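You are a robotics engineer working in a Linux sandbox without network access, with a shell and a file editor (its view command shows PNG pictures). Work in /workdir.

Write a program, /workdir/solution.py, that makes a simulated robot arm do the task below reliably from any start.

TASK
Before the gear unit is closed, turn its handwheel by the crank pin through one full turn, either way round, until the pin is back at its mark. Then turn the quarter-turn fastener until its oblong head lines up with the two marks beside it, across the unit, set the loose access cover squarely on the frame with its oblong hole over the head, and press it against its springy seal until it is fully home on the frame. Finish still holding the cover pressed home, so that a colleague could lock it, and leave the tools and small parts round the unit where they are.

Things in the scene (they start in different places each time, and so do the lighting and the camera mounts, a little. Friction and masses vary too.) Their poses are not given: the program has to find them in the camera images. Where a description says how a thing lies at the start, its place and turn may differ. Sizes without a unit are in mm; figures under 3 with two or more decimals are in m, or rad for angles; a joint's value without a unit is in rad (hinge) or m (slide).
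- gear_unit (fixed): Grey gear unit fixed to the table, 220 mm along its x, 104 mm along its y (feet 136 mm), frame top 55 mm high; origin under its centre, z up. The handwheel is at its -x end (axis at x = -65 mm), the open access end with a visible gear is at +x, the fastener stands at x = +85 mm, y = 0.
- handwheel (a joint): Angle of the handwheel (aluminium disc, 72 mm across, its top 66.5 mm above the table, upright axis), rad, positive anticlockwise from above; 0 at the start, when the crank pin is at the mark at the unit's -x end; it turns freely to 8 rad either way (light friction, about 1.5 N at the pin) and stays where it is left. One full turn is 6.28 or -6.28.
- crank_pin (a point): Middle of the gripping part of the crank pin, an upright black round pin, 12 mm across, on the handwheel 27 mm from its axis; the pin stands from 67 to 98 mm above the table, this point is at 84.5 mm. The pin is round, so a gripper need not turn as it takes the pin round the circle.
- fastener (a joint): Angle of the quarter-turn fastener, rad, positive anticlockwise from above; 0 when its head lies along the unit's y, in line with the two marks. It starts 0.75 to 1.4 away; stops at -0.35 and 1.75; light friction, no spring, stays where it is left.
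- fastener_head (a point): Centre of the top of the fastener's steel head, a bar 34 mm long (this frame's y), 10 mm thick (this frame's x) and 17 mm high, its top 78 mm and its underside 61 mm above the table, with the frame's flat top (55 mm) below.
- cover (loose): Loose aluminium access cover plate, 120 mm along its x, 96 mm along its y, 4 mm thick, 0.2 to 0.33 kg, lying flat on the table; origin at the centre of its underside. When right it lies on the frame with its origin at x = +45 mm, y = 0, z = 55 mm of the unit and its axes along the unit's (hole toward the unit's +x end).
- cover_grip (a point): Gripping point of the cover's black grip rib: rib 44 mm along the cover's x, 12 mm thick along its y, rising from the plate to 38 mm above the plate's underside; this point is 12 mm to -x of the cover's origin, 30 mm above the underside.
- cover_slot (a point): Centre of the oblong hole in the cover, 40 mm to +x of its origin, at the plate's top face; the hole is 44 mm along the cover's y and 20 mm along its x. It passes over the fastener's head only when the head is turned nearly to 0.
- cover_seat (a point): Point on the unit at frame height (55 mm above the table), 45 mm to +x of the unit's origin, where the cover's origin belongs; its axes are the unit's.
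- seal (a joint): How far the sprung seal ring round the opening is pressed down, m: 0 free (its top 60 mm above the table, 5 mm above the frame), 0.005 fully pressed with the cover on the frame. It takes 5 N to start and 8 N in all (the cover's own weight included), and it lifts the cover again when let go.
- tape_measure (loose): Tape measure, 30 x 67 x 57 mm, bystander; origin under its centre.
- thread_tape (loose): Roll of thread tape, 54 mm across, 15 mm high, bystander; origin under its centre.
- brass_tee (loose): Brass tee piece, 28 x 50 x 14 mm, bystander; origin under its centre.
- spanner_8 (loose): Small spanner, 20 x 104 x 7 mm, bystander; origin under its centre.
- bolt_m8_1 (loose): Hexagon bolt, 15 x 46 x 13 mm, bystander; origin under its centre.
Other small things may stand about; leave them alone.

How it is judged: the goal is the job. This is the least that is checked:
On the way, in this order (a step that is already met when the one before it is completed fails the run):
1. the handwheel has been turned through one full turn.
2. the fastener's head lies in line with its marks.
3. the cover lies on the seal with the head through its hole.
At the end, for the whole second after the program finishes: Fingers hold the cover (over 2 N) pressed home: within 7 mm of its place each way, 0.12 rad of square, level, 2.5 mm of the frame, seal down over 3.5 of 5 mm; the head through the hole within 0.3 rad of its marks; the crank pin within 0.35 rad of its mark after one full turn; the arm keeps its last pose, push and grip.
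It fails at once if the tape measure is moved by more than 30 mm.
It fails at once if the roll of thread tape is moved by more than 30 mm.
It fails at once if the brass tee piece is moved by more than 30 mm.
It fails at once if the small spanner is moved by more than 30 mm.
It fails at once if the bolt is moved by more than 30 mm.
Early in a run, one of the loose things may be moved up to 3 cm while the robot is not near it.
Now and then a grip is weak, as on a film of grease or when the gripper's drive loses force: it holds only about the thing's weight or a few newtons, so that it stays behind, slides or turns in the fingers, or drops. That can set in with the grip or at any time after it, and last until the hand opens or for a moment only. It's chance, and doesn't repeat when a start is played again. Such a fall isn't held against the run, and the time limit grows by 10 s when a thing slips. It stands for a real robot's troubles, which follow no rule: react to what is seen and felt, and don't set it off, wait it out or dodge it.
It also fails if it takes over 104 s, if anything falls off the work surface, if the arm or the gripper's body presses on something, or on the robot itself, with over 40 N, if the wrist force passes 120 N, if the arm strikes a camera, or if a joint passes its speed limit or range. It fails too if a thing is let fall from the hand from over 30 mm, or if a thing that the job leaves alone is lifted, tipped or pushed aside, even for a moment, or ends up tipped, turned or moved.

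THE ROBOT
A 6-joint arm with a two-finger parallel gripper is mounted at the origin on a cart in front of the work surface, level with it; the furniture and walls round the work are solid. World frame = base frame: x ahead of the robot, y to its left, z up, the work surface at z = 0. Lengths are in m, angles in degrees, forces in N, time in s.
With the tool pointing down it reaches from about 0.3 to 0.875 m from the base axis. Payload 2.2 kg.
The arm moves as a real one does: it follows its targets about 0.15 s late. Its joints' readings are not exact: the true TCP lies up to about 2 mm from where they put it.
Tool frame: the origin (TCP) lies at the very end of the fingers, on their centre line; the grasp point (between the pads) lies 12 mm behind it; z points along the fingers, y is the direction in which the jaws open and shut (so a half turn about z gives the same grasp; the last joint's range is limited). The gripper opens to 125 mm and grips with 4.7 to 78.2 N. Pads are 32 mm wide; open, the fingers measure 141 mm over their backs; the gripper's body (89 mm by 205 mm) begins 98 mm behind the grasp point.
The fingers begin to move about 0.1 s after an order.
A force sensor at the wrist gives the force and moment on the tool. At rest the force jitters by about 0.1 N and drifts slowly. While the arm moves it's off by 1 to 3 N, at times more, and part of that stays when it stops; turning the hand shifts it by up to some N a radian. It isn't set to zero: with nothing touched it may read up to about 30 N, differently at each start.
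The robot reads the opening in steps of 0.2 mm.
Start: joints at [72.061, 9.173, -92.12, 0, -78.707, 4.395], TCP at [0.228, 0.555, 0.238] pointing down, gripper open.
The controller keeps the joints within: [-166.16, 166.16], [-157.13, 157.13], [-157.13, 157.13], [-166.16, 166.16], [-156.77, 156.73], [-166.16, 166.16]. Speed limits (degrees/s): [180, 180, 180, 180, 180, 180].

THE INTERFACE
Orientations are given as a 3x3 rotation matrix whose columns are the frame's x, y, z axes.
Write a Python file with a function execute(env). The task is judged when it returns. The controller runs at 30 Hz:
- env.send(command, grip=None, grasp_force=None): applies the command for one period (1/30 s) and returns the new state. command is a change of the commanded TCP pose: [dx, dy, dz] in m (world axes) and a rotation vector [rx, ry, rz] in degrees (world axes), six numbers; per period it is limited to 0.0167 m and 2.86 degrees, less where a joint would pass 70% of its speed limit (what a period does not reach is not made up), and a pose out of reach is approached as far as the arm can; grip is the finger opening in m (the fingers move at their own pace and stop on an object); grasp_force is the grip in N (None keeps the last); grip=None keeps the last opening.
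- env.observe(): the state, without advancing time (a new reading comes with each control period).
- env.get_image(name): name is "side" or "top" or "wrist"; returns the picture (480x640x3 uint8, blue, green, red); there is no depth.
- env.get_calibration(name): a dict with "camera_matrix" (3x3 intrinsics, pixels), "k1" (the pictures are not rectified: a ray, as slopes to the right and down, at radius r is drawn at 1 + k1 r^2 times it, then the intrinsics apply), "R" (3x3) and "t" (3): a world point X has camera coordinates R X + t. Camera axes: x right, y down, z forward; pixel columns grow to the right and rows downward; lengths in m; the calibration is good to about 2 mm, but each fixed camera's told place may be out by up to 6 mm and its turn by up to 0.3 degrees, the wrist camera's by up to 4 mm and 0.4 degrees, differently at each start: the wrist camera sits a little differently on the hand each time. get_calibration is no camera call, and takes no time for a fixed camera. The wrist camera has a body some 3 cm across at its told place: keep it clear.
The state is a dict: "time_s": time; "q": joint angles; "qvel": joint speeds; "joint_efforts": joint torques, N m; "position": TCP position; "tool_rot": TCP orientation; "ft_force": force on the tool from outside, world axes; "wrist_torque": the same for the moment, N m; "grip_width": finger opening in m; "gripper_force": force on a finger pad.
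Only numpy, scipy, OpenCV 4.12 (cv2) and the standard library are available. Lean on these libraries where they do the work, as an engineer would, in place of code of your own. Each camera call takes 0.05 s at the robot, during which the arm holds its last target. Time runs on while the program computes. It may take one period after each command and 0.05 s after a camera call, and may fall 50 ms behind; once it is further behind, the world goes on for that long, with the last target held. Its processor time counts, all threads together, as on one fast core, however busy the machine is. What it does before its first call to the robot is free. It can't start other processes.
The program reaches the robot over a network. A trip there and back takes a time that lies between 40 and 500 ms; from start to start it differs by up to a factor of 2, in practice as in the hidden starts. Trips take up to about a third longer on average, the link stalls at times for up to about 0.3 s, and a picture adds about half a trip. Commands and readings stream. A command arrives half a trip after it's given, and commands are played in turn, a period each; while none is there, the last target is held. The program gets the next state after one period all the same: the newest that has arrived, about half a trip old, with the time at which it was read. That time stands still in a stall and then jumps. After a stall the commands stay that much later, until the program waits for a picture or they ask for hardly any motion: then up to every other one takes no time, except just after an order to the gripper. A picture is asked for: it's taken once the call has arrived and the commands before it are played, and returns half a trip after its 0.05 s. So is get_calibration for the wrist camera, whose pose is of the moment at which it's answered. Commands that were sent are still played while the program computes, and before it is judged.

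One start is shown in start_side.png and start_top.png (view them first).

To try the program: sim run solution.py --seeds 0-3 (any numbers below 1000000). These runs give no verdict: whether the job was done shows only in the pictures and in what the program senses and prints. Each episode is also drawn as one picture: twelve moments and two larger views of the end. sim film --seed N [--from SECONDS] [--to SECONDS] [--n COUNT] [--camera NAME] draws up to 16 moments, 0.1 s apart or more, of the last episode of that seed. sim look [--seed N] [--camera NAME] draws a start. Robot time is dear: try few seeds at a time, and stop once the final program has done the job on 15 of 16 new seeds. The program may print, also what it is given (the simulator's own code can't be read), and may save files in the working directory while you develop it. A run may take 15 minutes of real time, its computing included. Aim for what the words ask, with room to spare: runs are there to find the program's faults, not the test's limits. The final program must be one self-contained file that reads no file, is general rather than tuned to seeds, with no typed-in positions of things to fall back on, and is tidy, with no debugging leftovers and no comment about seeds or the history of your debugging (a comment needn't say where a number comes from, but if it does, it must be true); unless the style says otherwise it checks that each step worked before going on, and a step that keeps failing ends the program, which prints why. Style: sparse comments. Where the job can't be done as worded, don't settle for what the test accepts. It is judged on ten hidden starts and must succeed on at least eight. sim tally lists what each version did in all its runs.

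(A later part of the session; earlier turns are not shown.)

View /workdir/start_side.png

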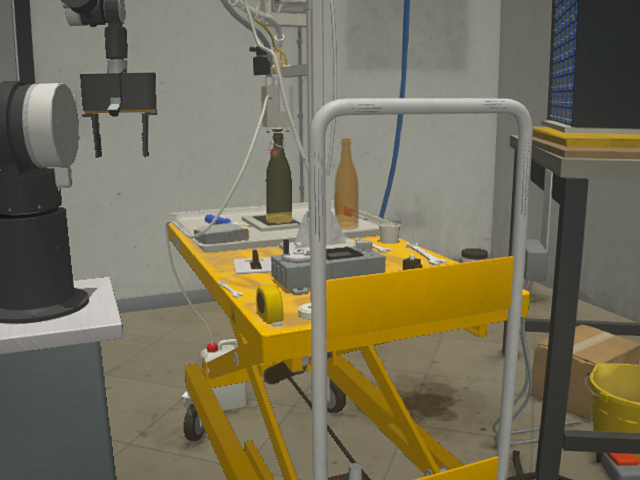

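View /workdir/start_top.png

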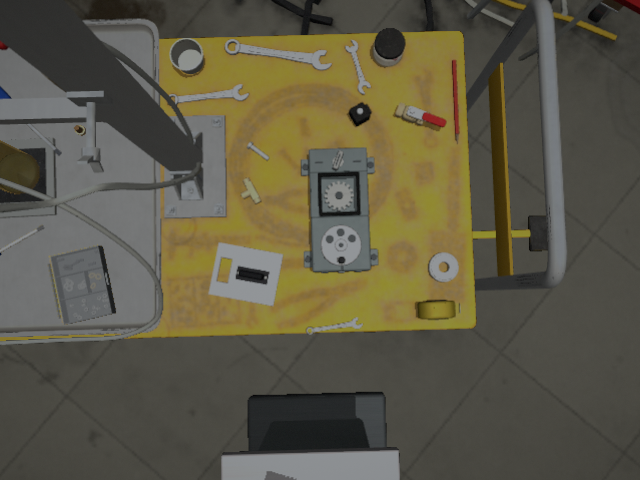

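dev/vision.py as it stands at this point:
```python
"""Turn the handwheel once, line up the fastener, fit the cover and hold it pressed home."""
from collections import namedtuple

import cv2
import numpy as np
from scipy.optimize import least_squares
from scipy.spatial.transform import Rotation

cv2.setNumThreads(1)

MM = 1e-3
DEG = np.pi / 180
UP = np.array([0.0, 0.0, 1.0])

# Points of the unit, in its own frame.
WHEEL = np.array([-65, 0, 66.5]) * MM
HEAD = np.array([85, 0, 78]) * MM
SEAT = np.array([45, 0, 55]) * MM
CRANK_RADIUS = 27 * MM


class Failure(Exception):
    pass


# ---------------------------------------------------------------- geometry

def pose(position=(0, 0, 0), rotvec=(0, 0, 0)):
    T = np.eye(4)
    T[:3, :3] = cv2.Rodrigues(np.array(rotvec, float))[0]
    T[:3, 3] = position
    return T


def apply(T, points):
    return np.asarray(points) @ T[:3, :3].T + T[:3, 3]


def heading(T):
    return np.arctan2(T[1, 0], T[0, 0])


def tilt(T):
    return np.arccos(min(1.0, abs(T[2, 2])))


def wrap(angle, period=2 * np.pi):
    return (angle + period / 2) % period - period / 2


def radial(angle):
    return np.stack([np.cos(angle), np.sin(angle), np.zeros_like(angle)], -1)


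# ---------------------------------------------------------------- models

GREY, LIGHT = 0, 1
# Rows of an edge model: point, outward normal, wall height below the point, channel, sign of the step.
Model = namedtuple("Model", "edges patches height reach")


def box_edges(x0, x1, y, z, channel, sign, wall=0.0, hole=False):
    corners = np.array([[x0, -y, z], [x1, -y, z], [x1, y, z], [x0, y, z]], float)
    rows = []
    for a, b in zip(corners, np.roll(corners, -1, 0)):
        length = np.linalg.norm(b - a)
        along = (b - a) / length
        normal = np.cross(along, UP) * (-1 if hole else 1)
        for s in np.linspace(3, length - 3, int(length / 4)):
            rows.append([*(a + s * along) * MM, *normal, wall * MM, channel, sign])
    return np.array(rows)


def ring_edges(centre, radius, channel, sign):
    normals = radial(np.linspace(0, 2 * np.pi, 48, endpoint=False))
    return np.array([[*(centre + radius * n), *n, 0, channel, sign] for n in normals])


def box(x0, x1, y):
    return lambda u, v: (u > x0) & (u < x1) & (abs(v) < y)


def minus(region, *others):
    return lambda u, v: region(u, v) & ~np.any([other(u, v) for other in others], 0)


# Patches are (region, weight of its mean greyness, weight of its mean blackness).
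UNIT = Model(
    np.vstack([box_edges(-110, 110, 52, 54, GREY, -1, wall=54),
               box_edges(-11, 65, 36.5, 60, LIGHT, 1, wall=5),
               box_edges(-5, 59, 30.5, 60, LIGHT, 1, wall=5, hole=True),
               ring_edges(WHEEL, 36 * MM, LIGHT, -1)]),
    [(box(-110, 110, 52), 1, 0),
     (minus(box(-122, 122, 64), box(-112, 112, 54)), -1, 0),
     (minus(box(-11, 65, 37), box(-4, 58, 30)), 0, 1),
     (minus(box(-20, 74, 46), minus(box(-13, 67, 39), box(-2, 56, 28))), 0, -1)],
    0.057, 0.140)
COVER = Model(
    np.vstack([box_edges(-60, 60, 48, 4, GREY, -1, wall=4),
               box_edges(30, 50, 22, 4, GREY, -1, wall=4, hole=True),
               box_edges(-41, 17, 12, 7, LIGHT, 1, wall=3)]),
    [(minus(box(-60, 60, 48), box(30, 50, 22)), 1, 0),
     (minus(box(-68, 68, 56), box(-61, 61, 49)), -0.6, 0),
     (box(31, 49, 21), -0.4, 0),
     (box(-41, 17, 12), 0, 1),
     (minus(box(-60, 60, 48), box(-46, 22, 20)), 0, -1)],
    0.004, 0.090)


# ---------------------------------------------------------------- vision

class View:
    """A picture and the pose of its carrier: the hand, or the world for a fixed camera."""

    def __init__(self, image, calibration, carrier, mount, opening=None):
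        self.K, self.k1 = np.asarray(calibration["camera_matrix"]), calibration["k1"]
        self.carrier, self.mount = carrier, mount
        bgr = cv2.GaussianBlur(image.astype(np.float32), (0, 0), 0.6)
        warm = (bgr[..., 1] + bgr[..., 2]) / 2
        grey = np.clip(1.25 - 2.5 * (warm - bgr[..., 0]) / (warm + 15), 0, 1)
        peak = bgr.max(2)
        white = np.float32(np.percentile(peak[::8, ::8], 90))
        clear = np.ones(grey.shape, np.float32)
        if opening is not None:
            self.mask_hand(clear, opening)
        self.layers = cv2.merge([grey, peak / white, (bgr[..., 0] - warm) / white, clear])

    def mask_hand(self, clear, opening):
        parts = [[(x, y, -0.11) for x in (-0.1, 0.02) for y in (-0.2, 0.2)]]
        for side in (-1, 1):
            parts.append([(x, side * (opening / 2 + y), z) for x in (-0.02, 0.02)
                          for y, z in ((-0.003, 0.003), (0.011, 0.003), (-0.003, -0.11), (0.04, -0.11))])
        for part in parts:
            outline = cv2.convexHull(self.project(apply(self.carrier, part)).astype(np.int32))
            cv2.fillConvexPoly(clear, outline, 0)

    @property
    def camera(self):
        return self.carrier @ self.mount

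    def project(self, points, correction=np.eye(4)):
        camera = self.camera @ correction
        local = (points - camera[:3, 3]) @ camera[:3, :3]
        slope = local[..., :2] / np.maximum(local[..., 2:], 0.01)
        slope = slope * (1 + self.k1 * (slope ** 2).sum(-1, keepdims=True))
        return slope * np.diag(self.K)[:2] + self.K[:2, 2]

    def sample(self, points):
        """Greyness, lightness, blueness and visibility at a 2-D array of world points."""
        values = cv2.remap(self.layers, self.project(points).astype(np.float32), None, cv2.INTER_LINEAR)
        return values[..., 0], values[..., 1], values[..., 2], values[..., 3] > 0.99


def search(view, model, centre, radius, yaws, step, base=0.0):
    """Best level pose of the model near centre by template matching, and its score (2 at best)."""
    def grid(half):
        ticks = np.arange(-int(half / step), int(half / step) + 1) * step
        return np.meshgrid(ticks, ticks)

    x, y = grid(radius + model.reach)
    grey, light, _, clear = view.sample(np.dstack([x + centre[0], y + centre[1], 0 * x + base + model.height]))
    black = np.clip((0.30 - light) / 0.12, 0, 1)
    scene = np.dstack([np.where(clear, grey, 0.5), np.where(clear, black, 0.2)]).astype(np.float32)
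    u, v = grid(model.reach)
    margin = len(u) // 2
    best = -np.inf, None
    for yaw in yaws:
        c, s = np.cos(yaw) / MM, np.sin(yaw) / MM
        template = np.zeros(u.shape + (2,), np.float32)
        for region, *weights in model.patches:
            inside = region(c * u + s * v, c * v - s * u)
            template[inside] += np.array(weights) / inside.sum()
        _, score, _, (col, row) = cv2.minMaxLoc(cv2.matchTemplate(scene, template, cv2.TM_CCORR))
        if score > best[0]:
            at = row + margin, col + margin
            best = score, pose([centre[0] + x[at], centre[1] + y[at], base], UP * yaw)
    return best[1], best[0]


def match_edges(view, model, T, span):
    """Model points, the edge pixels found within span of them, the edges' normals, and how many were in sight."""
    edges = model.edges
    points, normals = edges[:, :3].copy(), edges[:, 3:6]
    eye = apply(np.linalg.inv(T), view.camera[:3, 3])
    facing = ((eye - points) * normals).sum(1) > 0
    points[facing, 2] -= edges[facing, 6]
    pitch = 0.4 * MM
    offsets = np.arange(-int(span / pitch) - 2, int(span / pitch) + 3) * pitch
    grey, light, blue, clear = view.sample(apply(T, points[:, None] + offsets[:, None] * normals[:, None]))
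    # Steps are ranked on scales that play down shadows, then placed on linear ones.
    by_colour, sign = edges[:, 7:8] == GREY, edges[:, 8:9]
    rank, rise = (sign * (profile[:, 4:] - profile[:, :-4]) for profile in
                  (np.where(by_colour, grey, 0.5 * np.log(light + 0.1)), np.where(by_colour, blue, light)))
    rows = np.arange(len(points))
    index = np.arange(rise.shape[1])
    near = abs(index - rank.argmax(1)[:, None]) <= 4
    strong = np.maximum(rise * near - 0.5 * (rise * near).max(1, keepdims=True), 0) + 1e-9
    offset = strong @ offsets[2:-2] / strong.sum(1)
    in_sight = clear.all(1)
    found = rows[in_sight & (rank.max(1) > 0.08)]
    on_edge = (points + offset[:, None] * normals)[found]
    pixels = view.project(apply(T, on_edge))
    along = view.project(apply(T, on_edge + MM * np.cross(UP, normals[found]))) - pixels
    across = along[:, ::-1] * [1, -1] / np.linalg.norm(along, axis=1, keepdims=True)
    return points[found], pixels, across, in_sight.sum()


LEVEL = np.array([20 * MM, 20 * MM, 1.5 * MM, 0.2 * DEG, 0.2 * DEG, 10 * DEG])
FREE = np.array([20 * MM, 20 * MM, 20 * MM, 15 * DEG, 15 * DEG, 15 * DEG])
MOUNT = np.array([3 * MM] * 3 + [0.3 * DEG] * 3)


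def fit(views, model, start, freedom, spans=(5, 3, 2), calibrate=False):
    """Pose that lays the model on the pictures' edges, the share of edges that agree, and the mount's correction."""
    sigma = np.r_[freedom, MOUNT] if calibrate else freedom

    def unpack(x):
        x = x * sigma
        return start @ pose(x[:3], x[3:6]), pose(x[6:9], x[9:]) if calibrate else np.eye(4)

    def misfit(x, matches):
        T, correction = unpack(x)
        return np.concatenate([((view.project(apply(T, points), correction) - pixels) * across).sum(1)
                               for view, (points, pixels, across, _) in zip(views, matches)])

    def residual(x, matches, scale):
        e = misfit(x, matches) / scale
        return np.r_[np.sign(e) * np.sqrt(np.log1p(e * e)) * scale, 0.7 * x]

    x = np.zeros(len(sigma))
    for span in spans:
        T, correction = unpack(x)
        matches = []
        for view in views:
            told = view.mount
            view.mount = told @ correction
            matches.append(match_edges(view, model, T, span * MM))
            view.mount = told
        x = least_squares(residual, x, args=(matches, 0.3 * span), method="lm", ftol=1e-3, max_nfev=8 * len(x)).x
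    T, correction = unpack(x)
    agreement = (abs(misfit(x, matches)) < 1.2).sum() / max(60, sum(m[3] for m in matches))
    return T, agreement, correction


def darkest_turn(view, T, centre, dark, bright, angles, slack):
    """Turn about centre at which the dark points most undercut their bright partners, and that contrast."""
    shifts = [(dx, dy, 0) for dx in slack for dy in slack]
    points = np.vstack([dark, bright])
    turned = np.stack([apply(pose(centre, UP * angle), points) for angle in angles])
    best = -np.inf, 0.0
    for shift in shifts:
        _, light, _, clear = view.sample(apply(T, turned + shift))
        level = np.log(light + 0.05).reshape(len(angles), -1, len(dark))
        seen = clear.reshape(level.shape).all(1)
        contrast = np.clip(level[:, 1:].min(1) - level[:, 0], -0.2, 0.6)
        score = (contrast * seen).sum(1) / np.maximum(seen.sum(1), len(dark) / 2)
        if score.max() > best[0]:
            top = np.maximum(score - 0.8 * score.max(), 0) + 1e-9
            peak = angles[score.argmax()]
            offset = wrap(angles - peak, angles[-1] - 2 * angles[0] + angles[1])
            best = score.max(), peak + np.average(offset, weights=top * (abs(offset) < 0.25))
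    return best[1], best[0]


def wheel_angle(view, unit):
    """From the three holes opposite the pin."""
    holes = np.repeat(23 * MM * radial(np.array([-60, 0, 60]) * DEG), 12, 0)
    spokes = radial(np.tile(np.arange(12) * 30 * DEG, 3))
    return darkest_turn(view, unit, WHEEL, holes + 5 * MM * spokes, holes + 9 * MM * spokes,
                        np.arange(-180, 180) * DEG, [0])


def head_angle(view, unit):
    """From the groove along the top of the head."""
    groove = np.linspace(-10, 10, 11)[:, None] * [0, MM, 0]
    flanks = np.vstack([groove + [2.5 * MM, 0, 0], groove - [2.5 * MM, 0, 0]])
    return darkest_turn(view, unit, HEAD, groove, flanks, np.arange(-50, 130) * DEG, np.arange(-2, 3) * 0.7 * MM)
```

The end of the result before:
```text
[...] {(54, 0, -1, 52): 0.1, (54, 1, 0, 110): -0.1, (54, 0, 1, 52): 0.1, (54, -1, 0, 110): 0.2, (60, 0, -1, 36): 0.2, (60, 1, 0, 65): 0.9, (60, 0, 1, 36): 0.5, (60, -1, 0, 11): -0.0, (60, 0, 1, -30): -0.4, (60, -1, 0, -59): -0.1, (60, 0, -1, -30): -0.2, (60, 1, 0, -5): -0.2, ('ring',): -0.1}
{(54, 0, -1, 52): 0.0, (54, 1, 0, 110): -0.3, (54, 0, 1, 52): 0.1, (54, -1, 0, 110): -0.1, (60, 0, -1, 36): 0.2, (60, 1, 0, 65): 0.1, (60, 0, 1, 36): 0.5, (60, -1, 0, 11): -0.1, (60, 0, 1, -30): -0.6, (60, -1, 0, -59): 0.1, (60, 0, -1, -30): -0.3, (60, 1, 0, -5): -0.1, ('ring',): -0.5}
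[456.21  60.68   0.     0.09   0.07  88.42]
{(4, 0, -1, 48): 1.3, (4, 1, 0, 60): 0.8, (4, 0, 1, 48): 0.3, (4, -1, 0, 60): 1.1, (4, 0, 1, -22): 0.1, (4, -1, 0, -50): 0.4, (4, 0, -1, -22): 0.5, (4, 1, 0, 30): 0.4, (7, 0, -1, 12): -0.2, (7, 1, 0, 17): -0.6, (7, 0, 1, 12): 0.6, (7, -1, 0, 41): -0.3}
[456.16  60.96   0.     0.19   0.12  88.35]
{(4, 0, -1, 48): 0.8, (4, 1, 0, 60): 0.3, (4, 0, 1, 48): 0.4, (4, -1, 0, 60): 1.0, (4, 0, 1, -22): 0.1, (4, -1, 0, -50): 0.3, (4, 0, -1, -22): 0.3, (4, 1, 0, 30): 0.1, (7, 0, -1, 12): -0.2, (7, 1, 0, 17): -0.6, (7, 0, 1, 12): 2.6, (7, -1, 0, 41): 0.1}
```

```bash
cd /workdir; sed -i 's/box_edges(-11, 65, 36.5, 60/box_edges(-10.8, 65.4, 37, 60/; s/box_edges(-5, 59, 30.5, 60/box_edges(-4.8, 59, 31, 60/; s/ring_edges(WHEEL, 36 \* MM/ring_edges(WHEEL, 35.7 * MM/' dev/vision.py
cat > dev/robot.py <<'E'


# ---------------------------------------------------------------- robot

RATE = 30
POINT_DOWN = pose(rotvec=(np.pi, 0, 0))


def hand_at(frame, position, yaw=0.0):
    """Hand pointing down at a position and yaw given in frame."""
    return frame @ pose(position, UP * yaw) @ POINT_DOWN


def at_height(T, z):
    T = T.copy()
    T[2, 3] = z
    return T


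def wrist_turn(T):
    """How far the last joint is from the middle of its range."""
    return wrap(heading(T) - np.arctan2(T[1, 3], T[0, 3]))


def gap(A, B):
    """Distance and angle between two poses."""
    return (np.linalg.norm(A[:3, 3] - B[:3, 3]),
            Rotation.from_matrix(A[:3, :3] @ B[:3, :3].T).magnitude())


def ramped(duration, ramp):
    """Progress from 0 to 1, one value a period, with a speed ramp at each end."""
    count = int(np.ceil((duration + ramp) * RATE))
    t = (np.arange(count) + 0.5) / RATE
    speed = np.minimum(1, np.minimum(t, t[::-1]) / ramp)
    return np.cumsum(speed) / speed.sum()


def camera_pose(calibration):
    T = np.eye(4)
    T[:3, :3], T[:3, 3] = calibration["R"], calibration["t"]
    return np.linalg.inv(T)


class Robot:
    def __init__(self, env):
        self.env = env
        self.state = env.observe()
        self.target = self.hand
        self.lens = None
        self.mount = None

    @property
    def hand(self):
        T = pose(self.state["position"])
        T[:3, :3] = self.state["tool_rot"]
        return T

    @property
    def width(self):
        return self.state["grip_width"]

    @property
    def force(self):
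        return np.asarray(self.state["ft_force"])

    @property
    def still(self):
        return np.abs(self.state["qvel"]).max() < 0.6

    def step(self, target=None, grip=None, force=None):
        target = self.target if target is None else target
        turn = cv2.Rodrigues(target[:3, :3] @ self.target[:3, :3].T)[0].ravel()
        self.state = self.env.send(np.r_[target[:3, 3] - self.target[:3, 3], turn / DEG],
                                   grip=grip, grasp_force=force)
        self.target = target

    def hold(self, seconds):
        for _ in range(round(seconds * RATE)):
            self.step()

    def wait_for(self, condition, timeout):
        for _ in range(round(timeout * RATE)):
            if condition():
                return True
            self.step()
        return False

    def move(self, goal, speed=0.3, turn_speed=75 * DEG, ramp=0.3, stop=None):
        """Straight move that yaws the way the last joint can; False if stop() cut it short."""
        start = self.target
        azimuth = [np.arctan2(T[1, 3], T[0, 3]) for T in (start, goal)]
        spin = wrist_turn(goal) - wrist_turn(start)
        yaw = spin + azimuth[1] - azimuth[0]
        lean = cv2.Rodrigues((pose(rotvec=-UP * yaw) @ goal)[:3, :3] @ start[:3, :3].T)[0].ravel()
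        shift = goal[:3, 3] - start[:3, 3]
        duration = max(np.linalg.norm(shift) / speed, np.hypot(yaw, np.linalg.norm(lean)) / turn_speed,
                       abs(spin) / (105 * DEG), ramp)
        for s in ramped(duration, ramp):
            T = pose(rotvec=UP * yaw * s) @ pose(rotvec=lean * s) @ start
            T[:3, 3] = start[:3, 3] + s * shift
            self.step(T)
            if stop and stop():
                return False
        return True

    def rise(self, z):
        if self.target[2, 3] < z:
            self.move(at_height(self.target, z), speed=0.15, ramp=0.2)

    def catch_up(self, seconds=0.35):
        """Hold, then wait until the readings are newer than every command sent."""
        self.hold(seconds)
        self.env.get_calibration("wrist")
        self.step()

    def arrive(self):
        """In free space: wait for the arm, and make up what the controller left out."""
        goal = self.target

        def there():
            distance, angle = gap(self.hand, goal)
            return distance < 1.2 * MM and angle < 0.4 * DEG

        for _ in range(3):
            if self.wait_for(there, 1.3):
                return
            self.catch_up()
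            if there():
                return
            self.target = self.hand
            self.move(goal)
        raise Failure("the arm does not reach its target")

    def descend(self, goal, speed=0.06, limit=12.0):
        """Guarded move; backs off and returns False if it meets something."""
        start, rest = self.target, self.force

        def blocked():
            return self.force[2] - rest[2] > limit

        if self.move(goal, speed, ramp=0.2, stop=blocked):
            self.wait_for(lambda: blocked() or gap(self.hand, goal)[0] < 1.2 * MM, 1.5)
        if blocked():
            self.move(start, 0.1, ramp=0.15)
            return False
        return True

    def open(self, width, wait=True):
        self.step(grip=width)
        if wait and not self.wait_for(lambda: self.width > width - 4 * MM, 3):
            raise Failure("the gripper does not open")

    def grasp(self, force, width):
        """Close the fingers; True if they stop on something of that width."""
        self.step(grip=0.0, force=force)
        self.wait_for(lambda: self.width < width + 2 * MM, 2.5)
        self.hold(0.3)
        return self.holds(width)

    def holds(self, width):
        return abs(self.width - width) < 3 * MM

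    def look(self):
        """Wrist picture, taken at rest."""
        self.hold(0.4)
        for _ in range(4):
            image = self.env.get_image("wrist")
            self.step()
            if self.still:
                break
        if self.mount is None:
            self.lens = self.env.get_calibration("wrist")
            self.step()
            self.mount = np.linalg.inv(self.hand) @ camera_pose(self.lens)
        return View(image, self.lens, self.hand, self.mount, self.width)

    def overview(self):
        lens = self.env.get_calibration("top")
        return View(self.env.get_image("top"), lens, np.eye(4), camera_pose(lens))
E
cat > dev/job_exp.py <<'E'


def sh(T): return np.r_[T[:3,3]*1e3,Rotation.from_matrix(T[:3,:3]).as_rotvec(degrees=True)].round(2)
def execute(env):
    r=Robot(env)
    def P(*a): print(r.state['time_s'],*a)
    top=r.overview()
    U,s=search(top,UNIT,(.6,0),.3,np.arange(-180,180,6)*DEG,.004);P(sh(U),s)
    C,s=search(top,COVER,(.6,0),.3,np.arange(-180,180,8)*DEG,.004);P(sh(C),s)
    r.open(.1,False)
    r.move(hand_at(U,(-.05,0,.14)));r.arrive();a=r.look()
    U,s=search(a,UNIT,U[:2,3],.03,heading(U)+np.arange(-8,9,2)*DEG,.002)
    U,g,_=fit([a],UNIT,U,LEVEL);P(sh(U),s,g);U=pose((*U[:2,3],0),UP*heading(U))
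    r.open(.03,False)
    r.move(hand_at(U,(0,-.025,.125),90*DEG));b=r.look()
    U,g,c=fit([a,b],UNIT,U,LEVEL,(8,4,2),True);P(sh(U),g,sh(c))
    r.mount=r.mount@c;b.mount=r.mount;a.mount=r.mount
    P(wheel_angle(b,U),head_angle(b,U),head_angle(a,U));th=head_angle(b,U)[0]
    U=pose((*U[:2,3],0),UP*heading(U))
    def pin(an,z=.079):
        p=WHEEL-CRANK_RADIUS*radial(np.float64(an));return hand_at(U,(p[0],p[1],z),90*DEG)
    r.move(pin(0,.115));r.arrive();P(r.descend(pin(0)));P(r.grasp(8,.012),r.width)
    for s in ramped(6,.4): r.step(pin(s*6.4))
    r.move(pin(6.3));r.hold(.3);P(r.width)
    r.open(.03);r.rise(.115)
    r.move(hand_at(U,(0,-.025,.125),90*DEG));b=r.look();P(wheel_angle(b,U))
    def head(an,z=.066): return hand_at(U,(HEAD[0],0,z),an-90*DEG)
    r.move(head(th,.115));r.arrive();P(r.descend(head(th)));P(r.grasp(25,.01),r.width)
    r.move(head(0),turn_speed=50*DEG);r.catch_up();r.open(.03);r.rise(.115)
    r.move(hand_at(U,(.03,.04,.125),-90*DEG));d=r.look();P(wheel_angle(d,U),head_angle(d,U))
    U2,g,c=fit([a,b,d],UNIT,U,LEVEL,(3,2),True);P(sh(U2),g,sh(c))
    r.open(.1,False)
    r.move(hand_at(C,(-.04,0,.125)));v=r.look()
    C,s=search(v,COVER,C[:2,3],.06,heading(C)+np.arange(-20,21,4)*DEG,.002)
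    C,g,_=fit([v],COVER,C,LEVEL);P(sh(C),s,g);C=pose((*C[:2,3],0),UP*heading(C))
    r.open(.04,False)
    r.move(hand_at(C,(-.006,0,.06)));r.arrive();P(r.descend(hand_at(C,(-.006,0,.014))));P(r.grasp(50,.012),r.width)
    G=np.linalg.inv(r.hand)@C
    v=r.look();C2,g,_=fit([v],COVER,r.hand@G,FREE);P(sh(np.linalg.inv(r.hand@G)@C2),g)
    r.rise(.035)
    v=r.look();C2,g,_=fit([v],COVER,r.hand@G,FREE);P(sh(np.linalg.inv(r.hand@G)@C2),g)
    r.rise(.12)
    def seat(z): return U@pose((SEAT[0],0,z))@np.linalg.inv(G)
    r.move(seat(.106));r.move(seat(.087));v=r.look();C2,g,_=fit([v],COVER,r.hand@G,FREE);P(sh(np.linalg.inv(r.hand@G)@C2),g)
    P(r.descend(seat(.064),.03));r.catch_up();f0=r.force[2]
    for z in np.arange(.063,.040,-.001):
        r.move(seat(z),ramp=.07);r.catch_up(.5);P(z,(r.hand@G)[2,3],r.force-[0,0,f0],r.state['wrist_torque'],r.state['gripper_force'])
        if r.force[2]-f0>18:break
    for i in range(4):r.hold(.5);P((r.hand@G)[2,3],r.force[2]-f0)
    v=r.look();r.env.get_image('side')
E
cat > dev/rec.py <<'E'


_execute = execute
def execute(env):
    import pickle, os, time
    np.set_printoptions(precision=2,suppress=True,linewidth=200)
    class Rec:
        def __init__(s): s.L=[];s.I=[];s.C={}
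        def send(s,c,grip=None,grasp_force=None):
            st=env.send(c,grip=grip,grasp_force=grasp_force);s.L.append((st,np.array(c),grip));return st
        def observe(s): return env.observe()
        def get_image(s,n):
            im=env.get_image(n);s.I.append((n,im,len(s.L)));return im
        def get_calibration(s,n):
            c=env.get_calibration(n);s.C.setdefault(n,(c,len(s.L)));return c
    e=Rec()
    try: _execute(e)
    finally:
        key='%d'%abs(e.C['top'][0]['t'][0]*1e7)
        print('rec',key)
        pickle.dump((e.L,e.I,e.C),open(f'/workdir/dev/rec/{key}.pkl','wb'))
E
mkdir -p dev/rec; cat dev/vision.py dev/robot.py dev/job_exp.py dev/rec.py > dev/exp.py; sim run dev/exp.py --seeds 0
```

```text
seed 0: ran (57.34 s, 0.4 s of it while the program computed)
  peaks (forces smoothed over 0.04 s; joint_speed as a share of its limit): {'wrist_N': 19.78, 'joint_speed': 0.43}
  printed:
    0.0 [ 572. -176.    0.    0.    0.  -18.] 1.2416887283325195
    0.0 [456.  80.   0.   0.   0.  84.] 1.3642480373382568
    6.7333 [ 566.45 -178.36    0.19   -0.02   -0.25  -16.66] 1.5612969398498535 0.8658536585365854
    8.9583 [ 568.62 -179.08    0.06    0.02   -0.17  -16.58] 0.8839137645107794 [ 0.23 -2.92 -0.45 -0.11 -0.04  0.  ]
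    8.9583 (np.float64(-0.01211126839024593), np.float64(0.5989698594616305)) (np.float64(1.1048854383711695), np.float64(0.3697569153525613)) (np.float64(1.0994731996824652), np.float64(0.3692288398742676))
    11.1667 True
    11.8 True 0.011819999999999999
    19.1 0.011819999999999999
    21.2 (np.float64(-0.13565363187610716), np.float64(0.5995202905991498))
    24.8 True
    25.4333 True 0.00985
    29.6583 (np.float64(-0.1069974819516089), np.float64(0.5788823233710395)) (np.float64(0.0005167008280299414), np.float64(0.39845293218439276))
    29.6583 [ 568.9  -179.15    0.07   -0.13   -0.39  -17.15] 0.866738894907909 [-2.02 -0.26 -0.05 -0.03  0.28  0.57]
    33.2333 [456.04  60.36   4.69   0.07   0.03  89.02] 1.7758989334106445 0.9777777777777777
    35.3667 True
    36.0333 True 0.011819999999999999
    36.7 [ 0.95 -1.34  2.91  1.06 -0.8   0.07] 0.98
    37.7583 [ 0.97 -1.27  3.15  1.03 -0.52  0.09] 0.88
    41.525 [ 0.73 -1.1   3.6  -1.1   0.29  0.14] 0.4
    42.6667 True
    44.0417 0.063 0.06287955954124541 [ 9.48 -0.31  0.1 ] [-0.16 -0.25 -0.08] 49.99526381492615
    44.8583 0.062 0.06202991062152424 [ 9.35 -0.25  0.13] [-0.16 -0.25 -0.07] 49.99571979045868
    45.6833 0.061 0.060927235751182335 [ 9.22 -0.3  -0.07] [-0.16 -0.27 -0.08] 49.99470233917236
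    46.5083 0.06 0.06042405695352629 [9.35 0.09 2.6 ] [-0.11 -0.28 -0.09] 49.99550700187683
    47.3333 0.059 0.05914836247945782 [9.7  0.27 5.49] [-0.08 -0.41 -0.09] 49.99389410018921
    48.1667 0.057999999999999996 0.05814983945551335 [10.36 -0.21  5.95] [-0.17 -0.64 -0.09] 49.99408543109894
    48.975 0.056999999999999995 0.05714578348447053 [11.41 -0.55  6.68] [-0.28 -0.88 -0.1 ] 49.99502956867218
    49.8 0.055999999999999994 0.056182897626795104 [12.43 -0.88  7.2 ] [-0.38 -1.11 -0.09] 49.99505281448364
    50.6167 0.05499999999999999 0.055521593932544425 [12.27 -0.63  8.95] [-0.39 -1.14 -0.1 ] 49.994850754737854
    51.4417 0.05399999999999999 0.05549749114030981 [10.5  -0.04 13.27] [-0.22 -0.81 -0.1 ] 49.99452531337738
    52.2667 0.05299999999999999 0.05544154344289029 [ 8.75  0.68 17.45] [-0.06 -0.51 -0.1 ] 49.99445915222168
    53.1 0.05199999999999999 0.05541019575628023 [ 7.22  1.64 22.18] [ 0.1  -0.25 -0.11] 49.99445199966431
    53.6 0.05538029124722507 22.065703340716727
    54.0917 0.05537431777409131 22.03728096412025
    54.6 0.05537809081349156 22.068185922903538
    55.0917 0.05539416163576491 22.108488039267066
    rec 180300
seed 0 drawn, picture: /workdir/pics/film_3_0.png
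1 run
```

View /workdir/pics/film_3_0.png

```bash
cd /workdir; cat > dev/show.py <<'E'
import pickle,sys,cv2,numpy as np
L,I,C=pickle.load(open(f'dev/rec/{sys.argv[1]}.pkl','rb'))
if len(sys.argv)>2 and sys.argv[2]=='log':
    np.set_printoptions(precision=1,suppress=True,linewidth=200)
    a,b,k=map(float,sys.argv[3:6])
    for s,c,g in [l for l in L if a<=l[0]['time_s']<=b][::int(k)]: print('%.2f'%s['time_s'],s['position']*1e3,s['ft_force'],s['wrist_torque']*10,'%.1f %.1f'%(s['grip_width']*1e3,s['gripper_force']),np.abs(s['qvel']).max().round(1))
else:
    im=[cv2.putText(i[1].copy(),'%d t=%.1f'%(k,L[min(i[2],len(L)-1)][0]['time_s']),(10,465),0,.8,(255,255,255),2) for k,i in enumerate(I)]
    if len(sys.argv)>2: im=[im[int(k)] for k in sys.argv[2:]]
    n=3 if len(im)<10 else 4
    im+=[im[0]*0]*(-len(im)%n)
    cv2.imwrite('m.png',np.vstack([np.hstack(im[i:i+n]) for i in range(0,len(im),n)]))
E
python3 dev/show.py 180300; python3 dev/show.py 180300 log 11 20 6;  python3 dev/show.py 180300 log 24.5 27.5 5; python3 dev/show.py 180300 log 0 7 10
```

View /workdir/m.png

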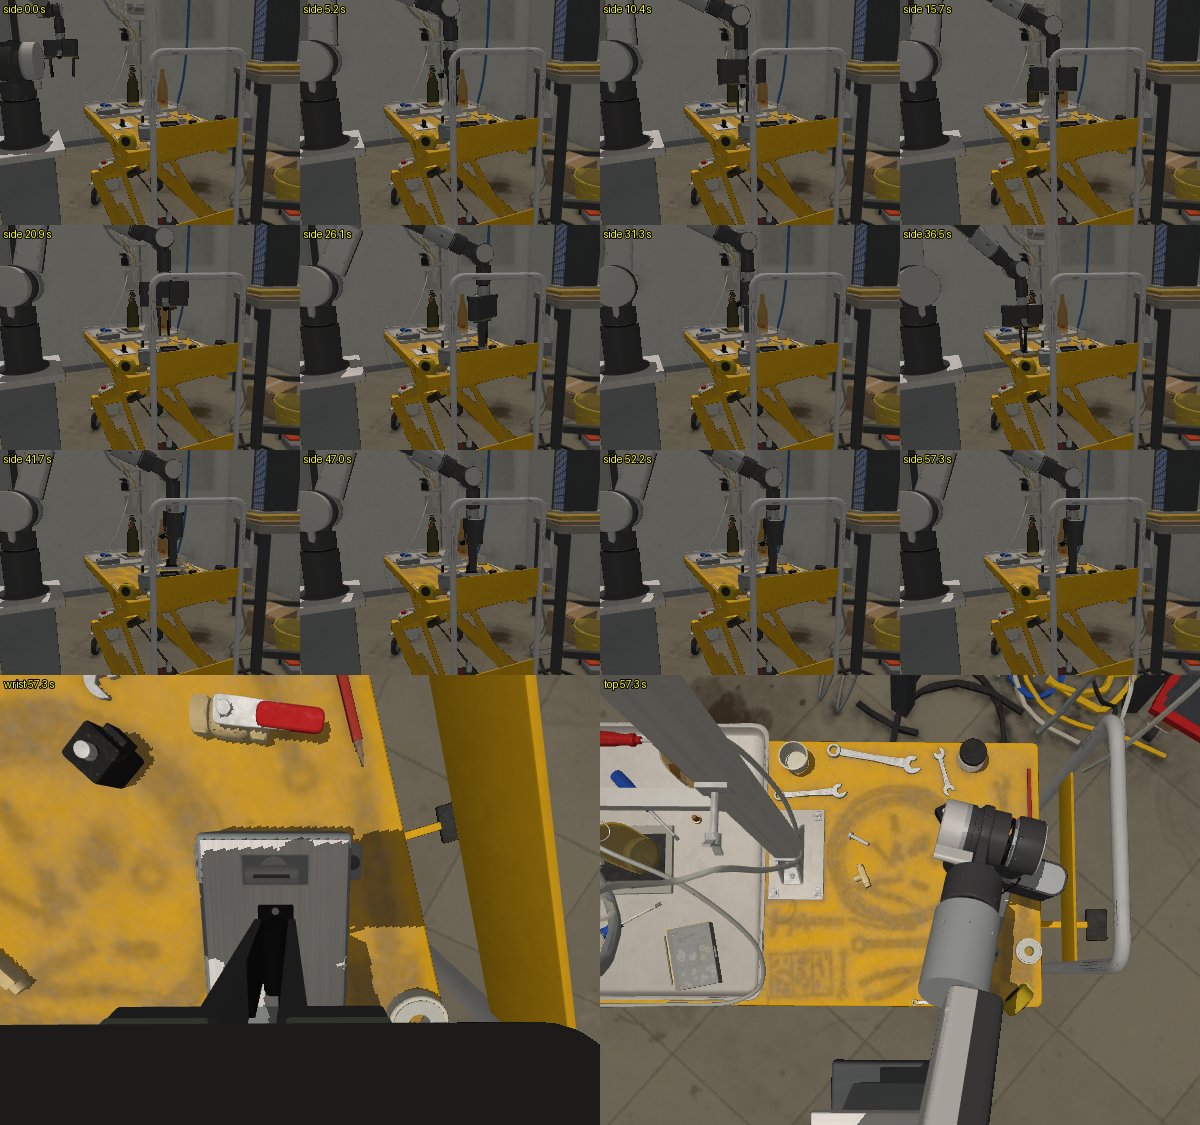

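```text
11.01 [ 480.4 -152.8   86.1] [  3.2   7.1 -12.6] [ 1.3 -2.1 -0.8] 29.9 0.0 6.2
11.20 [ 480.1 -152.7   79.6] [  2.7   7.6 -13.1] [ 1.4 -1.8 -0.8] 29.9 0.0 1.5
11.40 [ 480.7 -152.9   79.3] [  2.9   7.2 -12.5] [ 1.6 -1.9 -0.8] 29.6 0.0 0.2
11.60 [ 480.4 -152.8   79.3] [  1.8   7.9 -10.9] [ 3.1  1.3 -0.8] 11.8 8.0 0.2
11.80 [ 480.3 -152.7   79.3] [ 1.9  8.2 -9.2] [ 3.5  1.4 -0.9] 11.8 8.0 0.1
12.00 [ 480.3 -152.8   79.3] [ 1.7  8.3 -8.4] [ 3.7  1.8 -0.8] 11.8 8.0 0.2
12.20 [ 480.3 -152.8   79.3] [ 1.7  8.5 -7.4] [ 4.3  2.1 -0.9] 11.8 8.0 1.4
12.40 [ 479.7 -155.2   79.2] [ 1.5 11.5 -3.8] [11.8  1.1 -0.2] 11.8 8.0 2.7
12.60 [ 478.9 -160.5   78.9] [ 1.7 11.6 -1.9] [11.2  2.6 -0.3] 11.8 8.0 3.2
12.80 [ 478.8 -166.3   78.5] [-1.1 10.4 -1.4] [ 9.   8.1 -0.2] 11.8 8.0 3.1
13.00 [ 479.7 -171.9   78.2] [-2.5  8.5 -1.4] [ 6.4 12.5 -0. ] 11.8 8.0 2.9
13.21 [ 481.4 -177.5   77.7] [-4.5  7.  -1.6] [ 1.7 17.3  0.1] 11.8 7.9 3.6
13.40 [ 484.  -182.1   77.3] [-6.2  4.9 -3.2] [-4.  21.1  0.4] 11.8 8.0 3.9
13.60 [ 488.2 -185.9   76.6] [-6.6  2.6 -6.6] [-10.3  21.1   0.4] 11.8 8.0 4.0
13.80 [ 494.8 -188.2   76.5] [-4.2  1.3 -8.5] [-11.6  14.    0.1] 11.8 8.0 4.4
14.01 [ 501.5 -189.3   76.4] [-2.2  4.7 -9.5] [-4.4  9.9  0.2] 11.8 8.0 4.1
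14.20 [ 507.1 -188.9   76.2] [ -1.5   5.  -10.3] [-4.7  8.7  0.2] 11.8 8.0 3.7
14.40 [ 513.  -187.    76.2] [ -0.6   4.  -12.1] [-5.1  7.4  0.1] 11.8 8.0 3.4
14.60 [ 519.6 -183.    76.3] [  0.4   3.6 -18.9] [-8.4  4.5 -0.1] 11.8 8.0 2.8
14.80 [ 525.1 -178.2   77.1] [  1.3   3.4 -23.1] [-7.9  2.  -0.2] 11.8 8.0 3.0
15.01 [ 529.2 -173.1   78.2] [  0.6   3.6 -23.8] [-6.8  2.8 -0.1] 11.8 8.0 2.8
15.21 [ 531.9 -168.    78.9] [  0.4   3.6 -21.8] [-7.2  4.  -0.1] 11.8 8.0 3.0
15.40 [ 533.6 -163.    79.3] [  0.3   3.2 -19.9] [-7.9  5.2 -0. ] 11.8 8.0 3.0
15.60 [ 534.6 -157.3   79.8] [  3.5   2.8 -21.7] [-8.1 -1.5 -0.1] 11.8 8.0 3.0
15.80 [ 534.7 -151.5   80. ] [  7.4   4.4 -22.9] [ -5.8 -11.7   0. ] 11.8 8.0 2.7
16.00 [ 533.9 -145.6   80.1] [ 10.3   6.  -23.5] [ -1.3 -19.1   0.2] 11.8 8.0 3.0
16.20 [ 532.2 -140.1   80.6] [ 12.6   7.8 -24.4] [  4.5 -24.6   0.4] 11.8 8.0 3.4
16.40 [ 529.4 -135.4   81.3] [ 13.4  10.5 -22. ] [ 11.3 -28.5   0.7] 11.8 8.0 3.8
16.60 [ 525.2 -131.7   82.1] [ 12.9  13.4 -18.7] [ 17.4 -26.7   0.8] 11.8 8.0 2.7
16.80 [ 520.2 -129.9   82.2] [ 11.9  15.  -16.1] [ 20.7 -22.8   0.4] 11.8 8.0 4.3
17.00 [ 513.1 -129.    82.1] [  8.6  13.4 -14.2] [ 17.3 -15.4   0.1] 11.8 8.0 4.2
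17.21 [ 506.6 -129.8   82.1] [  8.1  10.4 -15.3] [  9.5 -13.6   0.2] 11.8 8.0 3.8
17.40 [ 501.  -131.5   82. ] [  7.1  10.3 -14.7] [  9.  -12.5   0.2] 11.8 8.0 3.3
17.61 [ 495.2 -134.7   82. ] [  6.4  11.8 -13. ] [11.1 -9.8  0. ] 11.8 8.0 2.8
17.80 [ 489.7 -139.1   81.8] [ 3.7 13.  -6.6] [15.8 -2.5 -0.1] 11.8 8.0 2.8
18.00 [ 485.6 -143.8   81.8] [ 1.9 13.3 -5.9] [15.6  0.8 -0.2] 11.8 8.0 3.1
18.20 [ 482.3 -148.9   81.8] [ 0.3 11.9 -5. ] [15.   4.8 -0.2] 11.8 8.0 2.7
18.40 [ 480.8 -152.2   81.8] [-0.1 12.1 -3.9] [14.   6.9 -0.1] 11.8 8.0 1.1
18.60 [ 480.6 -152.7   81.7] [-0.5 11.8 -3.8] [13.6  7.1 -0.1] 11.8 8.0 0.1
18.81 [ 480.6 -152.7   81.8] [-0.4 11.2 -4. ] [11.8  7.7 -0.1] 11.8 8.0 0.7
19.00 [ 480.6 -152.7   81.7] [-0.7  9.6 -3.9] [ 8.6  8.1 -0. ] 11.8 8.0 0.4
19.20 [ 480.6 -152.7   81.8] [-0.5  9.6 -3.8] [ 8.4  8.1 -0. ] 11.8 8.0 0.1
19.40 [ 481.4 -153.3   81. ] [  3.    7.  -13.3] [ 1.6 -1.8 -0.8] 22.5 0.0 1.6
19.60 [ 480.9 -153.3   80.4] [  3.6   7.7 -12.6] [ 1.7 -2.2 -0.8] 29.9 0.0 0.5
19.80 [ 478.1 -152.8   82.1] [  2.    7.7 -14.1] [ 1.5 -1.3 -0.7] 29.9 0.0 11.0
20.00 [ 481.1 -153.5  105.6] [  3.9   7.3 -12. ] [ 1.5 -2.3 -0.9] 29.9 0.0 10.4
24.50 [ 650.2 -203.3   81.5] [  8.3  -4.  -12.6] [-2.4 -1.8 -0.6] 29.9 0.0 5.5
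24.67 [ 650.  -203.3   71.8] [  7.9  -2.9 -12.6] [-2.5 -1.8 -0.6] 29.9 0.0 4.5
24.84 [ 649.7 -203.2   66.4] [  8.9  -3.1 -12.9] [-2.5 -1.8 -0.7] 29.9 0.0 1.0
25.00 [ 650.4 -203.3   66.4] [  8.4  -3.3 -12.4] [-2.5 -1.9 -0.7] 29.9 0.0 0.2
25.17 [ 650.4 -203.3   66.4] [  8.4  -3.6 -10.9] [-0.9 -3.1 -0.7] 9.8 25.0 2.2
25.33 [ 650.4 -203.3   66.4] [  8.6  -3.  -12.8] [-2.1 -2.2 -0.8] 9.8 25.0 0.1
25.51 [ 650.5 -203.2   66.4] [  8.8  -3.  -11. ] [-1.6 -2.3 -0.9] 9.8 25.0 0.1
25.67 [ 650.4 -203.2   66.4] [  8.6  -2.9 -10.2] [-1.7 -2.3 -0.2] 9.8 25.0 3.8
25.83 [ 650.4 -203.3   66.4] [ 8.8 -3.3 -9.2] [-1.4 -2.2 -0.1] 9.8 25.0 24.0
26.00 [ 650.4 -203.3   66.4] [ 7.5 -3.9 -9.3] [-1.7 -1.7 -0.2] 9.8 25.0 44.3
26.17 [ 650.3 -203.3   66.4] [  7.4  -4.8 -10.2] [-2.2 -0.9 -0.2] 9.8 25.0 49.2
26.33 [ 650.3 -203.4   66.4] [ 6.7 -5.9 -9.1] [-2.4 -0.2 -0.1] 9.8 25.0 50.0
26.50 [ 650.2 -203.4   66.4] [ 5.1 -5.6 -8.8] [-2.5  0.5 -0. ] 9.8 25.0 50.0
26.67 [ 650.2 -203.4   66.4] [ 4.1 -5.4 -8.5] [-2.4  1.3 -0. ] 9.8 25.0 49.9
26.83 [ 650.1 -203.4   66.4] [ 1.2 -6.4 -9.3] [-2.4  2.2 -0. ] 9.8 25.0 50.0
26.92 [ 650.1 -203.4   66.4] [ 2.1 -5.9 -9.1] [-2.2  2.5  0. ] 9.8 25.0 47.8
27.17 [ 650.  -203.4   66.4] [ 0.8 -6.7 -8.5] [-1.8  3.1 -0.1] 9.8 25.0 9.6
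27.33 [ 650.  -203.3   66.4] [ 1.  -6.2 -8.7] [-1.7  3.2 -0. ] 9.8 25.0 8.8
0.53 [225.4 549.9 229.2] [  3.7   7.3 -12.7] [ 1.6 -2.4 -0.8] 125.1 0.0 0.1
0.86 [226.8 547.7 231.1] [  3.4   7.5 -12.7] [ 2.8 -1.4 -0.8] 103.0 0.0 9.1
1.19 [256.3 484.  228.2] [  5.1   6.9 -12.7] [ 1.3 -2.4 -0.8] 100.1 0.0 29.5
1.52 [294.7 393.5 217.7] [  5.1   7.5 -12.1] [ 0.9 -2.6 -0.8] 100.1 0.0 27.9
1.86 [332.8 302.8 206.5] [  8.5   4.2 -12.9] [ 0.4 -2.7 -0.8] 100.1 0.0 34.0
2.19 [371.1 212.2 195.2] [  7.    4.9 -12.9] [-0.  -2.7 -0.8] 100.1 0.0 38.7
2.52 [409.5 121.7 184.4] [  7.5   3.1 -12.1] [-0.4 -3.2 -0.8] 100.1 0.0 39.8
2.86 [446.   30.7 171.4] [  9.4   1.4 -12. ] [-0.8 -2.8 -0.7] 100.1 0.0 37.0
3.19 [484.1 -59.8 159.8] [  9.2  -0.  -11.7] [-1.3 -2.6 -0.7] 100.1 0.0 31.6
3.52 [ 517.2 -140.7  148.7] [ 10.8  -1.7 -13.7] [-3.  -2.8 -0.8] 100.1 0.0 14.7
3.86 [ 526.3 -154.2  149.2] [  9.5  -0.4 -12.4] [-1.6 -2.3 -0.7] 100.1 0.0 0.5
4.20 [ 527.  -155.1  149.1] [  9.5  -0.4 -12.4] [-1.6 -2.2 -0.7] 100.1 0.0 0.2
4.53 [ 527.  -155.5  149.1] [  9.4  -0.2 -12.6] [-1.6 -2.3 -0.8] 100.1 0.0 0.2
4.86 [ 527.1 -155.5  149.1] [  9.3  -0.4 -12.7] [-1.6 -2.2 -0.7] 100.1 0.0 0.1
5.31 [ 527.  -155.5  149.1] [  9.4  -0.4 -12.7] [-1.5 -2.2 -0.7] 100.1 0.0 0.1
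5.64 [ 526.6 -156.8  147.4] [  9.1  -0.3 -12.4] [-1.5 -2.3 -0.8] 100.1 0.0 2.5
5.97 [ 524.4 -160.4  140.4] [  9.7  -0.7 -12.4] [-1.8 -2.7 -0.8] 100.1 0.0 1.1
6.31 [ 524.5 -160.6  140.1] [  9.4  -0.4 -12.7] [-1.7 -2.6 -0.8] 100.1 0.0 0.1
```

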